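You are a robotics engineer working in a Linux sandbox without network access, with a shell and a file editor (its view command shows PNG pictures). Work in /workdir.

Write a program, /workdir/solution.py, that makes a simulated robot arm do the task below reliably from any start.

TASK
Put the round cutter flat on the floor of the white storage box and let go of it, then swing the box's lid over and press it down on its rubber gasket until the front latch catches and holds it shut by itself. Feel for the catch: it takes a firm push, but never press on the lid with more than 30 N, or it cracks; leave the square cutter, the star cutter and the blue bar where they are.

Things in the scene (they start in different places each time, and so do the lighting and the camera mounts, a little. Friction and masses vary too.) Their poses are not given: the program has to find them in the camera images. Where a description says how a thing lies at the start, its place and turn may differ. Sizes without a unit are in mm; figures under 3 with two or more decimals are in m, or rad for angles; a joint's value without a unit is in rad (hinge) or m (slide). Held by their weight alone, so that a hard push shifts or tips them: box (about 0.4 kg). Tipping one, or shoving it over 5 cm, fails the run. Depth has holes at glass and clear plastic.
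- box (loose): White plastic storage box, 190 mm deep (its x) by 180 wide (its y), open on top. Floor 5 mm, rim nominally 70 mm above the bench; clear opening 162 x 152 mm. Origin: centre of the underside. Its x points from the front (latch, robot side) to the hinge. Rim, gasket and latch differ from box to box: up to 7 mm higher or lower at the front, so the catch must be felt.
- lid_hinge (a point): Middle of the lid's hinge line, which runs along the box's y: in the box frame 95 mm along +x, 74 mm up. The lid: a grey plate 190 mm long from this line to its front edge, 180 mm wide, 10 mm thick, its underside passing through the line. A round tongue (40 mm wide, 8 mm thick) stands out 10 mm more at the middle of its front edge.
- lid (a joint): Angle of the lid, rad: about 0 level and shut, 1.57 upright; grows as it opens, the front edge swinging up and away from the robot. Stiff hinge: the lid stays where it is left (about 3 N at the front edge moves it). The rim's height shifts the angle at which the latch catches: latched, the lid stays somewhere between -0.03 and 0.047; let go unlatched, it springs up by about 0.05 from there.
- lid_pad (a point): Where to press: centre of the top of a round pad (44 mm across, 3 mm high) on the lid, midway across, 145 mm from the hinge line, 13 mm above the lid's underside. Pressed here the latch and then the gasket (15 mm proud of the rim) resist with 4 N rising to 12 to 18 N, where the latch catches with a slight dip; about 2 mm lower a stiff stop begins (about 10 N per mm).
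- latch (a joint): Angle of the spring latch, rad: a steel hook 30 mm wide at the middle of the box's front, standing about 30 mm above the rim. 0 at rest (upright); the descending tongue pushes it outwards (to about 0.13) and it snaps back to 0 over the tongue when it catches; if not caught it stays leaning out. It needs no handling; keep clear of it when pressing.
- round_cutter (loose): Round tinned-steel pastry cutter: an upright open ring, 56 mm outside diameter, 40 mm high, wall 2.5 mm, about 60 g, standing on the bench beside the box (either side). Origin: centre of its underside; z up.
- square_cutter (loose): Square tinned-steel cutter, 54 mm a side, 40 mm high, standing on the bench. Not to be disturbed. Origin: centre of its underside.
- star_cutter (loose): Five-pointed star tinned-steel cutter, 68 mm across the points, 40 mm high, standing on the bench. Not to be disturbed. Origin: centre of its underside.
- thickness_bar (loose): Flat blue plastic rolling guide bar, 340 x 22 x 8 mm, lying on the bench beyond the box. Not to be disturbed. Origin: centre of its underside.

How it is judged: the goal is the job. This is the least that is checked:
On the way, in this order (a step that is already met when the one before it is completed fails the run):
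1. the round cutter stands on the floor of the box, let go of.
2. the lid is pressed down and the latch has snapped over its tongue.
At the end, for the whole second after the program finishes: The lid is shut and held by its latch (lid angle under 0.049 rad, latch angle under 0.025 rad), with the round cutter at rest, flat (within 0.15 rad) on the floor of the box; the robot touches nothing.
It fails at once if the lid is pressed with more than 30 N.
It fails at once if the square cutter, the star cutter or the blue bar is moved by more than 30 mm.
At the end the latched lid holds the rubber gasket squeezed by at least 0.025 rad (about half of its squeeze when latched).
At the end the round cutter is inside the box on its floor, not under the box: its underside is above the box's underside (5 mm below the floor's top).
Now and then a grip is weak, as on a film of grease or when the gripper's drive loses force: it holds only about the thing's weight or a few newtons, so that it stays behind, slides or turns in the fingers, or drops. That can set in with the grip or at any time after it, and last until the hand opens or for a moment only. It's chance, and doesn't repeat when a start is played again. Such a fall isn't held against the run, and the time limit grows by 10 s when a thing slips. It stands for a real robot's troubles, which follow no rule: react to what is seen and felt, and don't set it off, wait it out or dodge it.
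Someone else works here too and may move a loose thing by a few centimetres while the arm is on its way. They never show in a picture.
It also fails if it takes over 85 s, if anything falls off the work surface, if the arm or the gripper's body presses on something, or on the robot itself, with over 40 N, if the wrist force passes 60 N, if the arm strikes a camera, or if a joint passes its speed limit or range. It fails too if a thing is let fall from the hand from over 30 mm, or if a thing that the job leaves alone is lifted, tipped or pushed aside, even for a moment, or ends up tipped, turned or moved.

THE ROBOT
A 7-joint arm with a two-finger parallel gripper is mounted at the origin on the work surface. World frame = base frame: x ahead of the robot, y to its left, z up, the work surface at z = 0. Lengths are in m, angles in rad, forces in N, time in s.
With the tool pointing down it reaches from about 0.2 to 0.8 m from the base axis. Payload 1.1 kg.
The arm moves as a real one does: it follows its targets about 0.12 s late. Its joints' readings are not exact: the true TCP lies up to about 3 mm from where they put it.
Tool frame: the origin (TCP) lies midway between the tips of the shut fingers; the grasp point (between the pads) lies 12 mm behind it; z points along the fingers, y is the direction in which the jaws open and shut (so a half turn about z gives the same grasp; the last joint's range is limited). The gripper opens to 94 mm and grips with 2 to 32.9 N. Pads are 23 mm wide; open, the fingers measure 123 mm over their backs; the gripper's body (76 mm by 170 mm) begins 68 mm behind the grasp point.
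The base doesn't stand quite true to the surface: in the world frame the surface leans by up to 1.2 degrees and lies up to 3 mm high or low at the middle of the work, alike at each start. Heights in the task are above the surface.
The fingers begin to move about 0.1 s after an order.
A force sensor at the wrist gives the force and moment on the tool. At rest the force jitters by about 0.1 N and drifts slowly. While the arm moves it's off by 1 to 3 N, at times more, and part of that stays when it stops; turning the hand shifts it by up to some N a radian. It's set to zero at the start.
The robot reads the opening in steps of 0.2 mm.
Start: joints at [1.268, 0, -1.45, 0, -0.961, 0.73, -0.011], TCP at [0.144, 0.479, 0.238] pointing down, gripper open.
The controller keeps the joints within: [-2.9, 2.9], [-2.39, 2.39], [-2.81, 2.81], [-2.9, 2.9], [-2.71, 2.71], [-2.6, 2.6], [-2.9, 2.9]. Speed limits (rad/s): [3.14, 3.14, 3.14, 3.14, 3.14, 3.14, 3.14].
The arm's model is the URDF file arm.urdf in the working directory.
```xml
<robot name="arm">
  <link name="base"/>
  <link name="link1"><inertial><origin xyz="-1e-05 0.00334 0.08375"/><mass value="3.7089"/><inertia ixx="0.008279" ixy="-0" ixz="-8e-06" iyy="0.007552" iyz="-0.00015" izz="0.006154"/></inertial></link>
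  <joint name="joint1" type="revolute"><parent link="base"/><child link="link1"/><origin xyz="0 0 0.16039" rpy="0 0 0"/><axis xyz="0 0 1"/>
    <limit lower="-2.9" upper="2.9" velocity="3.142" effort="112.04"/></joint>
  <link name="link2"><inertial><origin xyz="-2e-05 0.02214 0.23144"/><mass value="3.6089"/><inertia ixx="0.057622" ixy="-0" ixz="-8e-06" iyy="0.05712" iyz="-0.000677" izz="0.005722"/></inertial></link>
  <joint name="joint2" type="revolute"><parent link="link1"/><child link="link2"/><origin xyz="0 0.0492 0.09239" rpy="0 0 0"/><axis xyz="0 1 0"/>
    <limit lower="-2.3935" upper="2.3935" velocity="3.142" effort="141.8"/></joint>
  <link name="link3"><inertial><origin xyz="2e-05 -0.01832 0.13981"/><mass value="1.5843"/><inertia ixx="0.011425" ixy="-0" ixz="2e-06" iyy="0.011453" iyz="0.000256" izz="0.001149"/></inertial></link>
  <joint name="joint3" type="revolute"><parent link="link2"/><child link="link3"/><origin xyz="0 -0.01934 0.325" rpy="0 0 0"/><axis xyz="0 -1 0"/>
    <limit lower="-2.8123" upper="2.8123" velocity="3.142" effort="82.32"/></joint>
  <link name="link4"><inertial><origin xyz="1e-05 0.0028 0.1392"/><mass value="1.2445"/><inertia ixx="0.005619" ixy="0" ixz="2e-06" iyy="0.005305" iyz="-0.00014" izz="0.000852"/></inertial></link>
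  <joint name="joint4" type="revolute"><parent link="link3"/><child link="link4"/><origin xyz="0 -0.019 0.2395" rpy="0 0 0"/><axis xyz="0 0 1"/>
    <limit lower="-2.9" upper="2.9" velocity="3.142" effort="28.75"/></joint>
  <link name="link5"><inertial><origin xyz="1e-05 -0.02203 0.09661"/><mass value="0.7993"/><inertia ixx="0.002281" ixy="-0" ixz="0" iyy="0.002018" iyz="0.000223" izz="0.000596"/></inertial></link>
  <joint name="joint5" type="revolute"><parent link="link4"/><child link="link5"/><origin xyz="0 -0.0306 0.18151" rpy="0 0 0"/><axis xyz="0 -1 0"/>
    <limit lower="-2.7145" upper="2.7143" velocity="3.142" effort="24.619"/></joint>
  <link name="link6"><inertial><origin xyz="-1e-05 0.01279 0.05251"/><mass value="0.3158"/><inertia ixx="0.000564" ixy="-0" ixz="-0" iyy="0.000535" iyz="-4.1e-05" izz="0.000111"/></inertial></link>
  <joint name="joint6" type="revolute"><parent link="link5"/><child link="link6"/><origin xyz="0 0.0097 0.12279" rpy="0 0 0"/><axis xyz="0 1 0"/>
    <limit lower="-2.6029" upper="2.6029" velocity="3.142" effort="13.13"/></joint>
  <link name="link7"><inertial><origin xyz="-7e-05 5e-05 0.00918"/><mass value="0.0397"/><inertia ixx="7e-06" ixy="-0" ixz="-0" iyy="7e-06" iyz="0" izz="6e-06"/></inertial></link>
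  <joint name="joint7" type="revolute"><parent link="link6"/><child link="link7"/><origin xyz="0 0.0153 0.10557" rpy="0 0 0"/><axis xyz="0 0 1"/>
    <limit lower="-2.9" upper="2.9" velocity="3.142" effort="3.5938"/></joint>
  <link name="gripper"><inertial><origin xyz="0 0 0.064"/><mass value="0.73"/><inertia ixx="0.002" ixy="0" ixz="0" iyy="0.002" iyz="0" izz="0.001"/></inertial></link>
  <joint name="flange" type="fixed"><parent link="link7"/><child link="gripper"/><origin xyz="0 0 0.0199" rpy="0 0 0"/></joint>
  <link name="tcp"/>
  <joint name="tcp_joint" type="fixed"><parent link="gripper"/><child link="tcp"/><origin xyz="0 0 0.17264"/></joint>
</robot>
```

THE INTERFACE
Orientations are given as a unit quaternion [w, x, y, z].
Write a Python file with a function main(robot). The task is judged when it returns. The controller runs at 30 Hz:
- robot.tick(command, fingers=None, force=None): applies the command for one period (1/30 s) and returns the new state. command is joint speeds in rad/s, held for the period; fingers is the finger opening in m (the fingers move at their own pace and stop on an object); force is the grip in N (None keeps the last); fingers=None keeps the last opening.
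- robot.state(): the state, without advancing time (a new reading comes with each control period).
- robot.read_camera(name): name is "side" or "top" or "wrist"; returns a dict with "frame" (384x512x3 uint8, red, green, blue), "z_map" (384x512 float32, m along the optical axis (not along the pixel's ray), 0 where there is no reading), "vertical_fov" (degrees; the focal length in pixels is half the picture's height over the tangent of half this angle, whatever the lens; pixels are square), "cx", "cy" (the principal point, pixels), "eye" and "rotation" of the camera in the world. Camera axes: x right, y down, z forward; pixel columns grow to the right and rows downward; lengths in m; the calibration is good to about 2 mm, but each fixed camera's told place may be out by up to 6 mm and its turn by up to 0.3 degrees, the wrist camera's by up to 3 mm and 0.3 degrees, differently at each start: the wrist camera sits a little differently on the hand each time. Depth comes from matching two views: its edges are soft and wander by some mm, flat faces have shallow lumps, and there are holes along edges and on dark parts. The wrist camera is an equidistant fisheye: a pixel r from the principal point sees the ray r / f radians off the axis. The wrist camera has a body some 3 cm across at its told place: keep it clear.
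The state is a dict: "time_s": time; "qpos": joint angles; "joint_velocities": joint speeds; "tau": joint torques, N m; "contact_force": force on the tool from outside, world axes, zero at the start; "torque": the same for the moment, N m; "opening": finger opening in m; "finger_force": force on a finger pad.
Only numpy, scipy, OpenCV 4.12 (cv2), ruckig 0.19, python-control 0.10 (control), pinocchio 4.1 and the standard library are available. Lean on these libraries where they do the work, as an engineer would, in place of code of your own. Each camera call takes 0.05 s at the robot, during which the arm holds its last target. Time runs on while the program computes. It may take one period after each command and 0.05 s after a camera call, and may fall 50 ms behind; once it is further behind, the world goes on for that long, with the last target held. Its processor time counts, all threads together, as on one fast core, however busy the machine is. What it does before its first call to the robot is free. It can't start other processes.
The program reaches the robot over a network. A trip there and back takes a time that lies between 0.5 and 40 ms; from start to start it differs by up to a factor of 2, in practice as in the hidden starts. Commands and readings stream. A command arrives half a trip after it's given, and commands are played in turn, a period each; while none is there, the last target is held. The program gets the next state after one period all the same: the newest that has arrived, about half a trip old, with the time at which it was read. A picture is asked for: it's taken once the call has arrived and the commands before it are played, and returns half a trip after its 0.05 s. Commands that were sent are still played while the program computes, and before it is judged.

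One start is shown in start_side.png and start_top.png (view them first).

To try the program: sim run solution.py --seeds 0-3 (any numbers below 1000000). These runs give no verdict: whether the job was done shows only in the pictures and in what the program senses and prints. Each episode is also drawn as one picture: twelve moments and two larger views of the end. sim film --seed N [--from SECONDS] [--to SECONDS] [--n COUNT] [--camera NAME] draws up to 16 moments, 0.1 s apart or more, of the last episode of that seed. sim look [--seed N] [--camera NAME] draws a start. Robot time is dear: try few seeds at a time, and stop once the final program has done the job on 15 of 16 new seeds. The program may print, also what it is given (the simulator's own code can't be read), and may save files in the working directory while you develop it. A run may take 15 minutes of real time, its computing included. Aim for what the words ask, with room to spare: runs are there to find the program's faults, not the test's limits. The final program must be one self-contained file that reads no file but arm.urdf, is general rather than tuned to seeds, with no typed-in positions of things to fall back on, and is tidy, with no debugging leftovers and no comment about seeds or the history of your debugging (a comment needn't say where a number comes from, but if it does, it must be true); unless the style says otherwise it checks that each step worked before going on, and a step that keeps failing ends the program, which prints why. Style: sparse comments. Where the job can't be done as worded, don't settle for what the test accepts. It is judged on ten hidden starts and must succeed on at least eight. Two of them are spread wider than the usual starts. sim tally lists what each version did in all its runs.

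View /workdir/start_side.png

View /workdir/start_top.png

```bash
cd /workdir; ls -la; sim --help; cat arm.urdf | head -50; nproc; python -V
```

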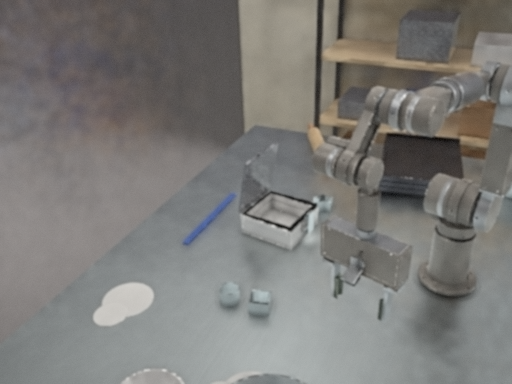

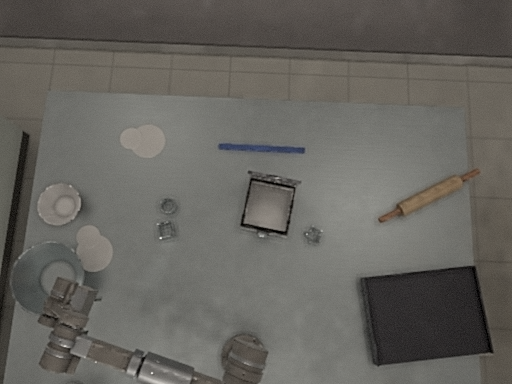

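```text
total 496
drwxr-xr-x  3 agent agent   4096 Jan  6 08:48 .
drwxr-xr-x 23 root  root    4096 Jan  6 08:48 ..
-rw-r--r--  1 agent agent   3451 Jan  1  1970 arm.urdf
drwxr-xr-x  2 agent agent   4096 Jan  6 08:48 pics
-rw-r--r--  1 agent agent 230706 Jan  1  1970 start_side.png
-rw-r--r--  1 agent agent 257714 Jan  1  1970 start_top.png
usage: sim [-h] {run,look,film,tally} ...

positional arguments:
  {run,look,film,tally}

options:
  -h, --help            show this help message and exit
<robot name="arm">
  <link name="base"/>
  <link name="link1"><inertial><origin xyz="-1e-05 0.00334 0.08375"/><mass value="3.7089"/><inertia ixx="0.008279" ixy="-0" ixz="-8e-06" iyy="0.007552" iyz="-0.00015" izz="0.006154"/></inertial></link>
  <joint name="joint1" type="revolute"><parent link="base"/><child link="link1"/><origin xyz="0 0 0.16039" rpy="0 0 0"/><axis xyz="0 0 1"/>
    <limit lower="-2.9" upper="2.9" velocity="3.142" effort="112.04"/></joint>
  <link name="link2"><inertial><origin xyz="-2e-05 0.02214 0.23144"/><mass value="3.6089"/><inertia ixx="0.057622" ixy="-0" ixz="-8e-06" iyy="0.05712" iyz="-0.000677" izz="0.005722"/></inertial></link>
  <joint name="joint2" type="revolute"><parent link="link1"/><child link="link2"/><origin xyz="0 0.0492 0.09239" rpy="0 0 0"/><axis xyz="0 1 0"/>
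    <limit lower="-2.3935" upper="2.3935" velocity="3.142" effort="141.8"/></joint>
  <link name="link3"><inertial><origin xyz="2e-05 -0.01832 0.13981"/><mass value="1.5843"/><inertia ixx="0.011425" ixy="-0" ixz="2e-06" iyy="0.011453" iyz="0.000256" izz="0.001149"/></inertial></link>
  <joint name="joint3" type="revolute"><parent link="link2"/><child link="link3"/><origin xyz="0 -0.01934 0.325" rpy="0 0 0"/><axis xyz="0 -1 0"/>
    <limit lower="-2.8123" upper="2.8123" velocity="3.142" effort="82.32"/></joint>
  <link name="link4"><inertial><origin xyz="1e-05 0.0028 0.1392"/><mass value="1.2445"/><inertia ixx="0.005619" ixy="0" ixz="2e-06" iyy="0.005305" iyz="-0.00014" izz="0.000852"/></inertial></link>
  <joint name="joint4" type="revolute"><parent link="link3"/><child link="link4"/><origin xyz="0 -0.019 0.2395" rpy="0 0 0"/><axis xyz="0 0 1"/>
    <limit lower="-2.9" upper="2.9" velocity="3.142" effort="28.75"/></joint>
  <link name="link5"><inertial><origin xyz="1e-05 -0.02203 0.09661"/><mass value="0.7993"/><inertia ixx="0.002281" ixy="-0" ixz="0" iyy="0.002018" iyz="0.000223" izz="0.000596"/></inertial></link>
  <joint name="joint5" type="revolute"><parent link="link4"/><child link="link5"/><origin xyz="0 -0.0306 0.18151" rpy="0 0 0"/><axis xyz="0 -1 0"/>
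    <limit lower="-2.7145" upper="2.7143" velocity="3.142" effort="24.619"/></joint>
  <link name="link6"><inertial><origin xyz="-1e-05 0.01279 0.05251"/><mass value="0.3158"/><inertia ixx="0.000564" ixy="-0" ixz="-0" iyy="0.000535" iyz="-4.1e-05" izz="0.000111"/></inertial></link>
  <joint name="joint6" type="revolute"><parent link="link5"/><child link="link6"/><origin xyz="0 0.0097 0.12279" rpy="0 0 0"/><axis xyz="0 1 0"/>
    <limit lower="-2.6029" upper="2.6029" velocity="3.142" effort="13.13"/></joint>
  <link name="link7"><inertial><origin xyz="-7e-05 5e-05 0.00918"/><mass value="0.0397"/><inertia ixx="7e-06" ixy="-0" ixz="-0" iyy="7e-06" iyz="0" izz="6e-06"/></inertial></link>
  <joint name="joint7" type="revolute"><parent link="link6"/><child link="link7"/><origin xyz="0 0.0153 0.10557" rpy="0 0 0"/><axis xyz="0 0 1"/>
    <limit lower="-2.9" upper="2.9" velocity="3.142" effort="3.5938"/></joint>
  <link name="gripper"><inertial><origin xyz="0 0 0.064"/><mass value="0.73"/><inertia ixx="0.002" ixy="0" ixz="0" iyy="0.002" iyz="0" izz="0.001"/></inertial></link>
  <joint name="flange" type="fixed"><parent link="link7"/><child link="gripper"/><origin xyz="0 0 0.0199" rpy="0 0 0"/></joint>
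  <link name="tcp"/>
  <joint name="tcp_joint" type="fixed"><parent link="gripper"/><child link="tcp"/><origin xyz="0 0 0.17264"/></joint>
</robot>4
Python 3.13.15
```

```bash
cd /workdir; for c in run look film tally; do sim $c --help; done; ls pics; python -c "import matplotlib" ; pip list 2>/dev/null
```

```bash
cd /workdir; for s in 1 2 3 4 5 6; do sim look --seed $s --camera top; done; sim look --seed 1 --camera wrist; ls pics; sim tally
```

```text
usage: sim run [-h] [--seeds SEEDS] [--film] program

positional arguments:
  program

options:
  -h, --help     show this help message and exit
  --seeds SEEDS
  --film
usage: sim look [-h] [--seed SEED] [--camera CAMERA]

options:
  -h, --help       show this help message and exit
  --seed SEED
  --camera CAMERA
usage: sim film [-h] [--seed SEED] [--from START] [--to STOP] [--n N]
                [--camera CAMERA]

options:
  -h, --help       show this help message and exit
  --seed SEED
  --from START
  --to STOP
  --n N
  --camera CAMERA
usage: sim tally [-h] [program]

positional arguments:
  program

options:
  -h, --help  show this help message and exit
```

```text
picture: /workdir/pics/look_1.png
picture: /workdir/pics/look_2.png
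picture: /workdir/pics/look_3.png
picture: /workdir/pics/look_4.png
picture: /workdir/pics/look_5.png
picture: /workdir/pics/look_6.png
picture: /workdir/pics/look_7.png
look_1.png
look_2.png
look_3.png
look_4.png
look_5.png
look_6.png
look_7.png
no runs yet
```

```bash
cd /workdir; python -c "
import cv2,numpy as np
ims=[cv2.imread(f'pics/look_{i}.png') for i in range(1,8)]
print([i.shape for i in ims])
cv2.imwrite('m.png',np.vstack([np.hstack(ims[:3]),np.hstack(ims[3:6])]))"
```

View /workdir/m.png

View /workdir/pics/look_7.png

```text
[(384, 512, 3), (384, 512, 3), (384, 512, 3), (384, 512, 3), (384, 512, 3), (384, 512, 3), (384, 512, 3)]
```

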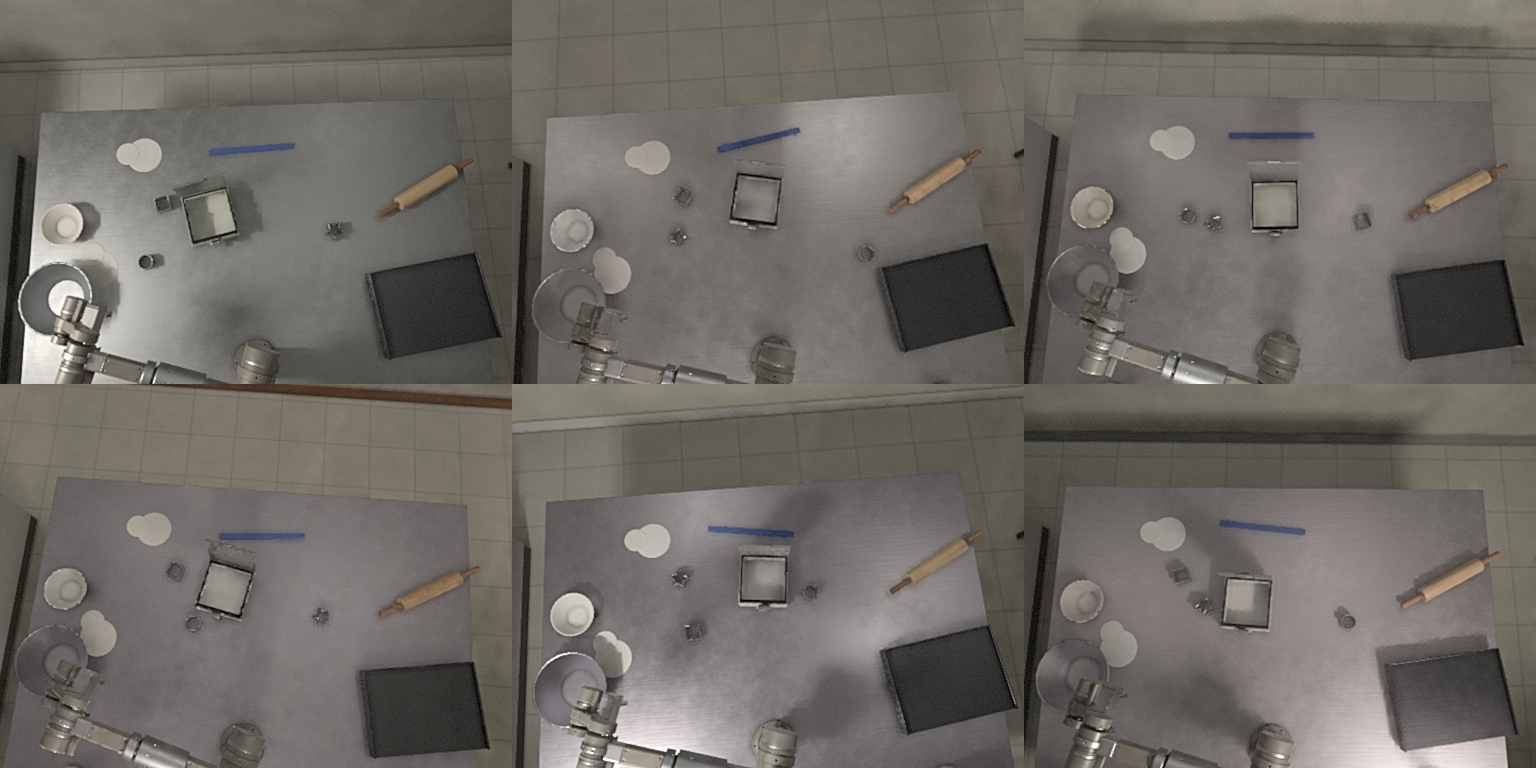

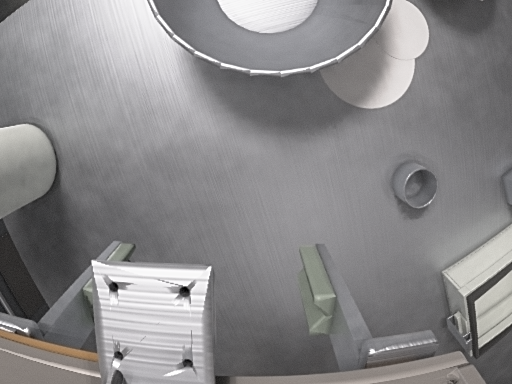

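```bash
cd /workdir; mkdir -p d; cat > grab.py <<'E'
import numpy as np, pickle, time
def main(robot):
    out={n:robot.read_camera(n) for n in ("top","side","wrist")}
    out['s']=robot.state()
    print(out['s'])
    for n in ("top","side","wrist"): print(n,{k:v for k,v in out[n].items() if k not in('frame','z_map')})
    pickle.dump(out,open(f'd/g{time.time():.2f}.pk','wb'))
E
sim run grab.py --seeds 1; ls d
```

```text
seed 1: ran (1.51 s)
  peaks (forces smoothed over 0.04 s; joint_speed as a share of its limit): {'wrist_N': 0.02, 'joint_speed': 0.0}
  printed:
    {'time_s': 0.2, 'qpos': array([ 1.26848504e+00,  9.81797141e-04, -1.45154443e+00,  9.49284537e-05,
           -9.61311845e-01,  7.29600470e-01, -1.04854145e-02]), 'joint_velocities': array([ 6.80617660e-04,  3.46347312e-04,  3.73254092e-04, -3.14736200e-04,
           -1.77707340e-04,  1.09801800e-04,  6.49409828e-06]), 'tau': array([ 1.31946233e-01, -2.15518792e+01,  1.58224463e+01, -4.53537679e-01,
            1.37727145e+00,  4.60362262e-02,  1.44813751e-02]), 'contact_force': array([-0.08775721, -0.08069798, -0.15994886]), 'torque': array([-0.01210859, -0.01161899, -0.01628731]), 'finger_force': 0.0, 'opening': 0.093972}
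    top {'vertical_fov': 47.16291338113544, 'cx': 252.97238622559783, 'cy': 193.11194066637762, 'eye': array([ 0.23334285, -0.00329671,  1.68439347]), 'rotation': array([ 0.08189395, -0.68989786,  0.71507331, -0.07748867])}
    side {'vertical_fov': 40.71692404000185, 'cx': 267.0267923033798, 'cy': 197.1487288077456, 'eye': array([-0.02693405,  1.27587888,  0.96743397]), 'rotation': array([ 0.11839673, -0.17903189,  0.84771164, -0.48509255])}
    wrist {'vertical_fov': 64.12815156337122, 'cx': 254.18018182651022, 'cy': 200.1766297669832, 'eye': array([0.18758278, 0.55246626, 0.38974454]), 'rotation': array([ 0.15464733,  0.97727411, -0.14317855, -0.02279073])}
1 run
g1799225436.08.pk
```

```bash
cd /workdir; cat > u.py <<'E'
import numpy as np, cv2, pickle, glob
from scipy.spatial.transform import Rotation as Ro
def cloud(c,fish=False):
    H,W=c['z_map'].shape; f=H/2/np.tan(np.radians(c['vertical_fov'])/2)
    u,v=np.meshgrid((np.arange(W)-c['cx'])/f,(np.arange(H)-c['cy'])/f)
    if fish:
        r=np.hypot(u,v)+1e-9; k=np.tan(r)/r; u=u*k; v=v*k
    R=Ro.from_quat(c['rotation'],scalar_first=True).as_matrix()
    return (np.dstack([u,v,np.ones_like(u)])*c['z_map'][...,None])@R.T+c['eye']
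def hm(c,fish,lo=-0.01,hi=0.1):
    P=cloud(c,fish); h=cv2.applyColorMap(np.clip((P[...,2]-lo)/(hi-lo)*255,0,255).astype(np.uint8),cv2.COLORMAP_TURBO); h[c['z_map']==0]=0
    return h
E
python -c "
from u import *
import pinocchio as pin
np.set_printoptions(precision=4,suppress=True)
o=pickle.load(open(glob.glob('d/g*')[0],'rb'))
cv2.imwrite('m.png',np.vstack([np.hstack([o[n]['frame'][...,::-1] for n in ('top','side','wrist')]),np.hstack([hm(o[n],n=='wrist') for n in ('top','side','wrist')])]))
m=pin.buildModelFromUrdf('arm.urdf');d=m.createData();pin.framesForwardKinematics(m,d,o['s']['qpos']);T=d.oMf[m.getFrameId('tcp')];print(T)
print(T.rotation.T@(o['wrist']['eye']-T.translation));print(T.rotation.T@Ro.from_quat(o['wrist']['rotation'],scalar_first=True).as_matrix())
"
```

View /workdir/m.png

```text
  R =
    -0.28769    -0.957723 -0.000639543
   -0.957722     0.287691  -0.00173412
   0.0018448  0.000113615    -0.999998
  p = 0.143663 0.478442 0.237663

[-0.0832 -0.0207 -0.1522]
[[-0.0008  0.9517  0.307 ]
 [-1.     -0.0008 -0.0001]
 [ 0.0001 -0.307   0.9517]]
```

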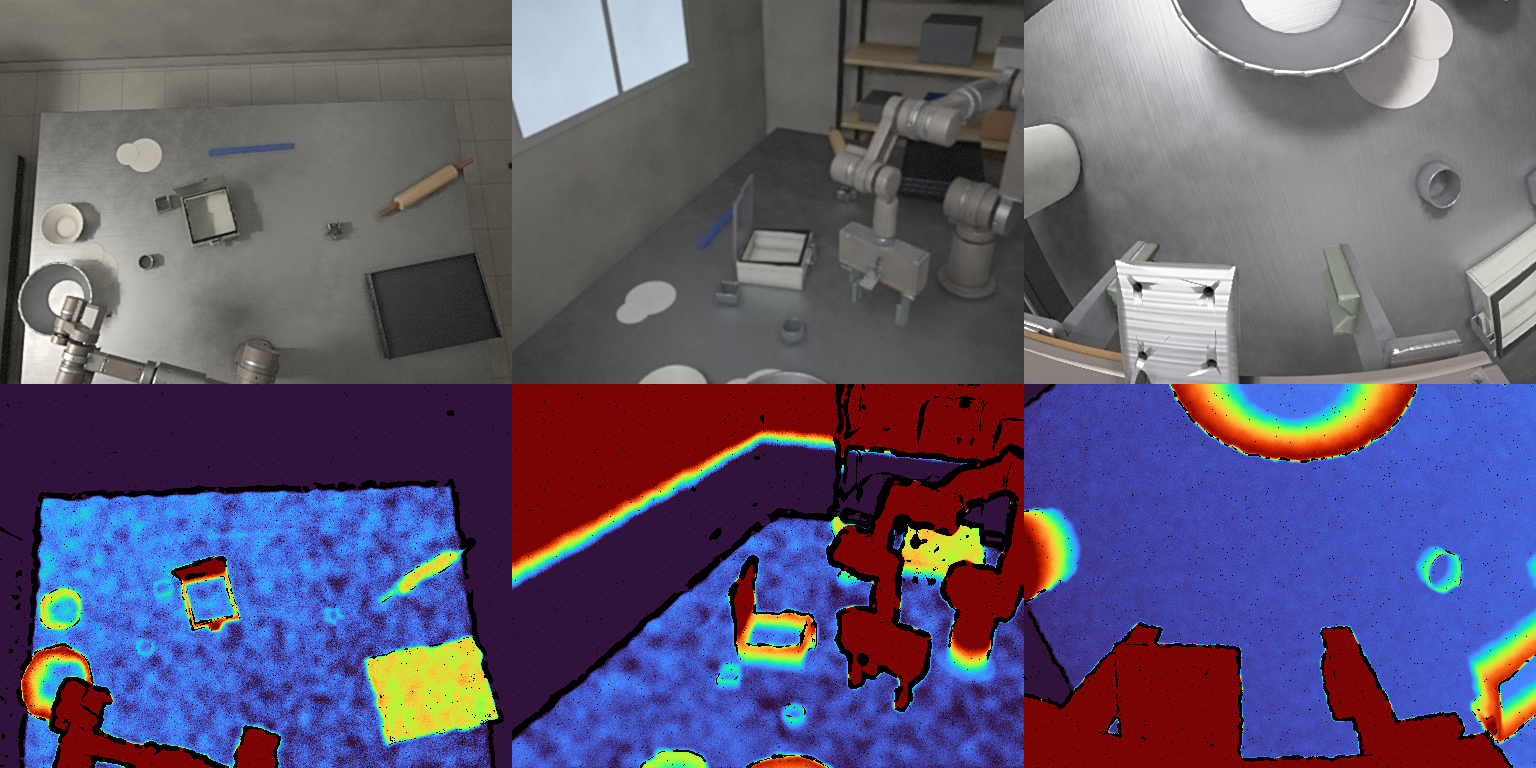

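```bash
cd /workdir; cat > base.py <<'E'
import numpy as np
import pinocchio as pin
import ruckig
from scipy.spatial.transform import Rotation
DT = 1 / 30
MODEL = pin.buildModelFromUrdf("arm.urdf")
DATA = MODEL.createData()
TCP = MODEL.getFrameId("tcp")
Q_MAX = np.array([2.9, 2.39, 2.81, 2.9, 2.71, 2.6, 2.9]) - 0.06
POSTURE = np.array([0, 0, -1.45, 0, -0.96, 0.73, 0])
def fk(q):
    pin.framesForwardKinematics(MODEL, DATA, q)
    return DATA.oMf[TCP].translation.copy(), DATA.oMf[TCP].rotation.copy()
def ik(p, R, q):
    q = q.copy()
    for _ in range(60):
        at, turn = fk(q)
        err = np.r_[p - at, pin.log3(R @ turn.T)]
        J = pin.computeFrameJacobian(MODEL, DATA, q, TCP, pin.LOCAL_WORLD_ALIGNED)
        inv = J.T @ np.linalg.inv(J @ J.T + 1e-6 * np.eye(6))
        pull = (POSTURE - q) * [0, 1, 1, 1, 1, 1, 0]
        step = inv @ err + 0.4 * (pull - inv @ (J @ pull))
        size = np.abs(step).max()
        q += step * min(1, 0.3 / (size + 1e-12))
        if size < 2e-5: break
    return q
def down(yaw, tilt=0):
    return (Rotation.from_euler('z',yaw)*Rotation.from_euler('y',np.pi-tilt)).as_matrix()
class Arm:
    def __init__(s, robot):
        s.r=robot; s.state=robot.state(); s.q=np.array(s.state['qpos']); s.log=[]
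    def tick(s,q=None,**k):
        q=s.q if q is None else q
        s.state=s.r.tick((q-s.q)/DT,**k); s.q=q; s.log.append((s.state,q))
    def wait(s,t,**k):
        for _ in range(round(t/DT)): s.tick(**k)
    def joint(s,q):
        i=ruckig.InputParameter(7); i.current_position=s.q; i.target_position=q
        i.max_velocity=[1.2]*6+[2]; i.max_acceleration=[2.5]*6+[5]; i.max_jerk=[12]*6+[25]
        tr=ruckig.Trajectory(7); ruckig.Ruckig(7).calculate(i,tr)
        for t in np.arange(DT,tr.duration+DT,DT): s.tick(np.array(tr.at_time(min(t,tr.duration))[0]))
E
cat base.py > surv.py; cat >> surv.py <<'E'
import pickle,time
def main(robot):
    a=Arm(robot)
    out={n:robot.read_camera(n) for n in ("top","side")}
    out['w']=[]
    a.joint(ik(np.array([0.2,0.45,0.34]),down(1.1),a.q))
    for p,yaw,f in [((0.44,0.27,0.33),0.3,.094),((0.48,0,0.33),0,0),((0.44,-0.27,0.33),-0.3,.094),((0.33,-0.3,0.16),-0.6,.094)]:
        a.tick(fingers=f)
        a.joint(ik(np.array(p),down(yaw,0.1),a.q)); a.wait(0.6)
        c=robot.read_camera('wrist'); c['q']=a.state['qpos']; out['w'].append(c)
        print(a.state['time_s'],np.round(a.q,2),np.round(fk(a.state['qpos'])[0]-p,4),a.state['contact_force'].round(2))
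    out['log']=a.log
    pickle.dump(out,open(f'd/s{time.time():.2f}.pk','wb'))
E
for s in 1 4 6; do sim run surv.py --seeds $s; done; python -c "
from u import *
for k,f in enumerate(sorted(glob.glob('d/s*'))):
  o=pickle.load(open(f,'rb'))
  cv2.imwrite(f'm{k}.png',np.vstack([np.hstack([c['frame'][...,::-1] for c in o['w']]),np.hstack([hm(c,1) for c in o['w']])]))
"
```

View /workdir/m0.png

View /workdir/m2.png

```text
seed 1: ran (9.85 s)
  peaks (forces smoothed over 0.04 s; joint_speed as a share of its limit): {'wrist_N': 1.02, 'joint_speed': 0.3}
  printed:
    2.8 [ 0.56 -0.03 -1.3  -0.03 -0.97  0.81  0.25] [0.0001 0.0002 0.001 ] [-4.65 -0.42 -0.38]
    4.7 [-0.01 -0.14 -1.39  0.   -1.01  0.78 -0.01] [ 0.0003 -0.      0.0011] [-6.04 -0.03 -0.48]
    6.6 [-0.58 -0.03 -1.3   0.03 -0.97  0.81 -0.28] [ 0.0002 -0.      0.0008] [-6.73  1.4  -0.44]
    8.475 [-0.76 -0.23 -1.82  0.02 -0.95  0.49 -0.17] [ 0.0005 -0.0005  0.0009] [-7.08  2.35 -0.26]
seed 1 drawn, picture: /workdir/pics/film_2_1.png
1 run
seed 4: ran (9.83 s)
  peaks (forces smoothed over 0.04 s; joint_speed as a share of its limit): {'wrist_N': 1.03, 'joint_speed': 0.3}
  printed:
    2.7917 [ 0.56 -0.03 -1.3  -0.03 -0.97  0.81  0.25] [0.0001 0.0002 0.001 ] [-0.48  3.56 -0.08]
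    4.6917 [-0.01 -0.14 -1.39  0.   -1.01  0.78 -0.01] [ 0.0003 -0.      0.0011] [ 0.37  4.02 -0.34]
    6.5917 [-0.58 -0.03 -1.3   0.03 -0.97  0.81 -0.28] [ 0.0002 -0.      0.0008] [ 0.78  4.79 -0.22]
    8.4583 [-0.76 -0.23 -1.82  0.02 -0.95  0.49 -0.17] [ 0.0005 -0.0005  0.0009] [ 1.83  5.47 -0.22]
seed 4 drawn, picture: /workdir/pics/film_3_4.png
1 run
seed 6: ran (9.85 s)
  peaks (forces smoothed over 0.04 s; joint_speed as a share of its limit): {'wrist_N': 1.02, 'joint_speed': 0.3}
  printed:
    2.8 [ 0.56 -0.03 -1.3  -0.03 -0.97  0.81  0.25] [0.0002 0.0002 0.001 ] [ 2.43 -2.74  0.29]
    4.7 [-0.01 -0.14 -1.39  0.   -1.01  0.78 -0.01] [ 0.0003 -0.      0.0011] [ 2.41 -4.09  0.35]
    6.6083 [-0.58 -0.03 -1.3   0.03 -0.97  0.81 -0.28] [ 0.0002 -0.      0.0008] [ 2.22 -5.02  0.47]
    8.475 [-0.76 -0.23 -1.82  0.02 -0.95  0.49 -0.17] [ 0.0005 -0.0005  0.0009] [ 1.44 -6.26  0.58]
seed 6 drawn, picture: /workdir/pics/film_4_6.png
1 run
```

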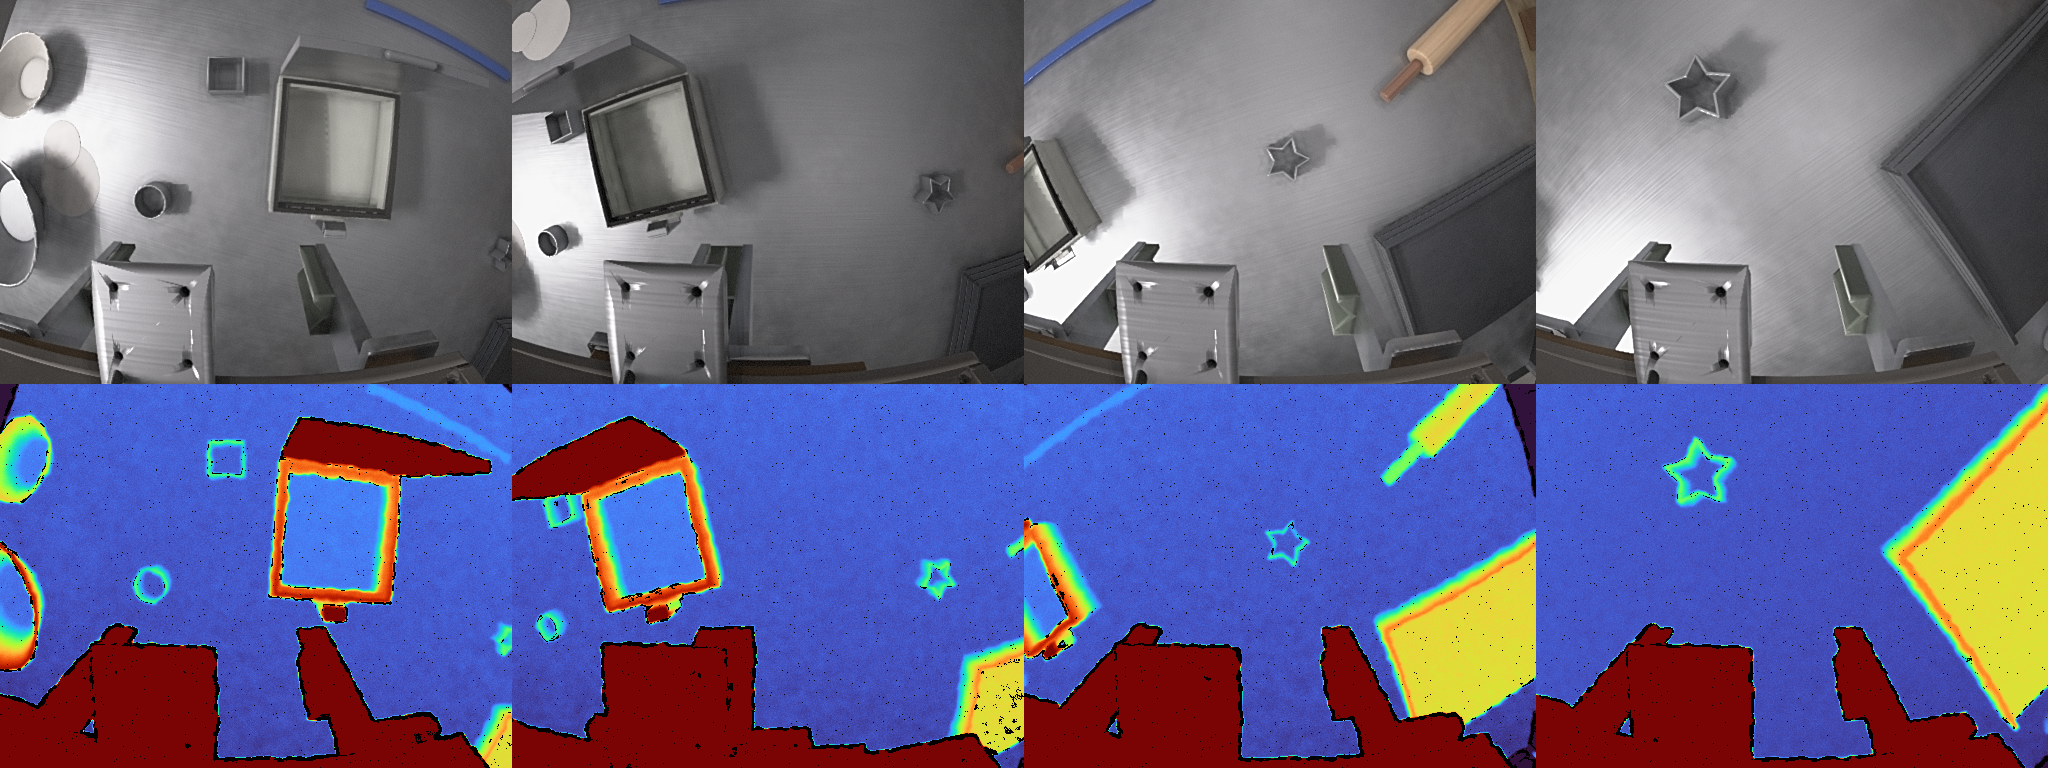

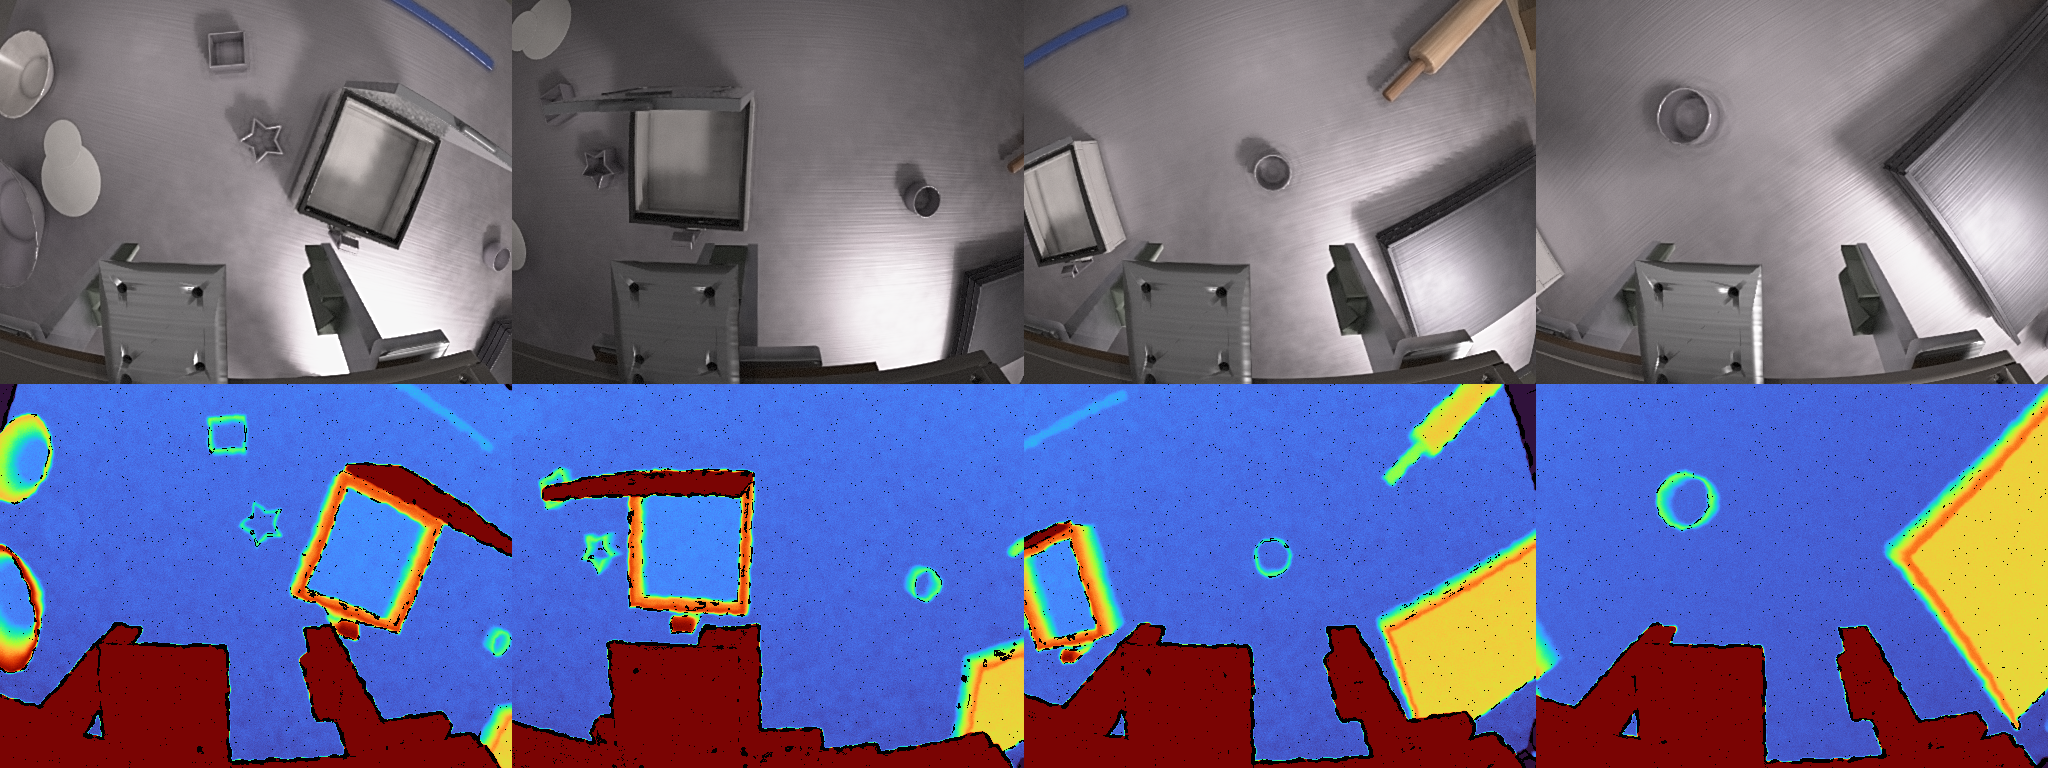

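```bash
cd /workdir; cat >> u.py <<'E'
def scat(A,B,C,ar,br,cr,s=2000):
    W=int((ar[1]-ar[0])*s);H=int((br[1]-br[0])*s); im=np.full((H,W,3),255,np.uint8)
    for g in np.arange(np.ceil(ar[0]*50),ar[1]*50): cv2.line(im,(int((g/50-ar[0])*s),0),(int((g/50-ar[0])*s),H),(215,215,215) if g else (0,0,0)); cv2.putText(im,str(int(g*20)),(int((g/50-ar[0])*s),10),0,.33,0)
    for g in np.arange(np.ceil(br[0]*50),br[1]*50): y=H-int((g/50-br[0])*s); cv2.line(im,(0,y),(W,y),(215,215,215) if g else (0,0,0)); cv2.putText(im,str(int(g*20)),(0,y),0,.33,0)
    o=np.argsort(C);A,B,C=A[o],B[o],C[o]
    u=((A-ar[0])*s).astype(int);v=H-((B-br[0])*s).astype(int);k=(u>=0)&(u<W-1)&(v>=0)&(v<H-1)
    col=cv2.applyColorMap(np.clip((C[k]-cr[0])/(cr[1]-cr[0])*255,0,255).astype(np.uint8)[:,None],cv2.COLORMAP_TURBO)[:,0]
    for du in (0,1):
      for dv in (0,1): im[v[k]+dv,u[k]+du]=col
    return im
E
python -c "
from u import *
from base import *
o=pickle.load(open(sorted(glob.glob('d/s*'))[0],'rb'))
rows=[]
for c in o['w'][:2]:
  p,R=fk(c['q']);P=(cloud(c,1)[c['z_map']>0]-p)@R;P=P[P[:,2]<0.03]
  rows.append(np.hstack([scat(P[:,0],-P[:,2],P[:,1],(-.12,.06),(-.02,.16),(-.1,.1),2500),scat(P[:,1],-P[:,2],P[:,0],(-.12,.12),(-.02,.16),(-.1,.05),2500),scat(P[:,1],P[:,0],-P[:,2],(-.12,.12),(-.12,.06),(0,.15),2500)]))
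cv2.imwrite('m.png',np.vstack(rows))
from scipy import ndimage
rows=[]
for f in sorted(glob.glob('d/s*')):
  o=pickle.load(open(f,'rb'));r=[]
  for c in o['w'][:2]:
    p,R=fk(c['q']);P=cloud(c,1)[c['z_map']>0];P=P[((P-p)@R)[:,2]>.02]
    Q=P[(P[:,2]>.05)&(P[:,2]<.08)&(abs(P[:,1]-.1)<.22)&(P[:,0]>.35)]
    (cx,cy),(w,h),an=cv2.minAreaRect(Q[:,:2].astype('f4')); an=np.radians((an+45)%90-45); print(cx,cy,w,h,an)
    B=(P-[cx,cy,0])@Ro.from_euler('z',an).as_matrix()
    k=abs(B[:,1])<.1
    r.append(np.hstack([scat(B[:,0],B[:,1],B[:,2],(-.14,.16),(-.15,.15),(0.04,.11),1600),scat(B[k,0],B[k,2],abs(B[k,1]),(-.14,.16),(-.01,.29),(0,.1),1600)[:480]]))
  rows.append(np.hstack(r))
cv2.imwrite('m1.png',np.vstack(rows))
"
```

View /workdir/m.png

View /workdir/m1.png

```text
0.5518961548805237 0.060045719146728516 0.33879610896110535 0.37230557203292847 0.22896241182139068
0.5477182865142822 0.17414866387844086 0.36848169565200806 0.22604189813137054 0.37052680088521495
0.6360620260238647 0.06793171167373657 0.22643540799617767 0.506154477596283 -0.40471033768914505
0.5789340734481812 0.14623218774795532 0.30083534121513367 0.35659414529800415 -0.005143229855215529
0.5261690020561218 0.05101328343153 0.262254536151886 0.28268077969551086 -0.08454977197172665
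0.49638086557388306 0.15259014070034027 0.33156818151474 0.2623731791973114 -0.022625683989095192
```

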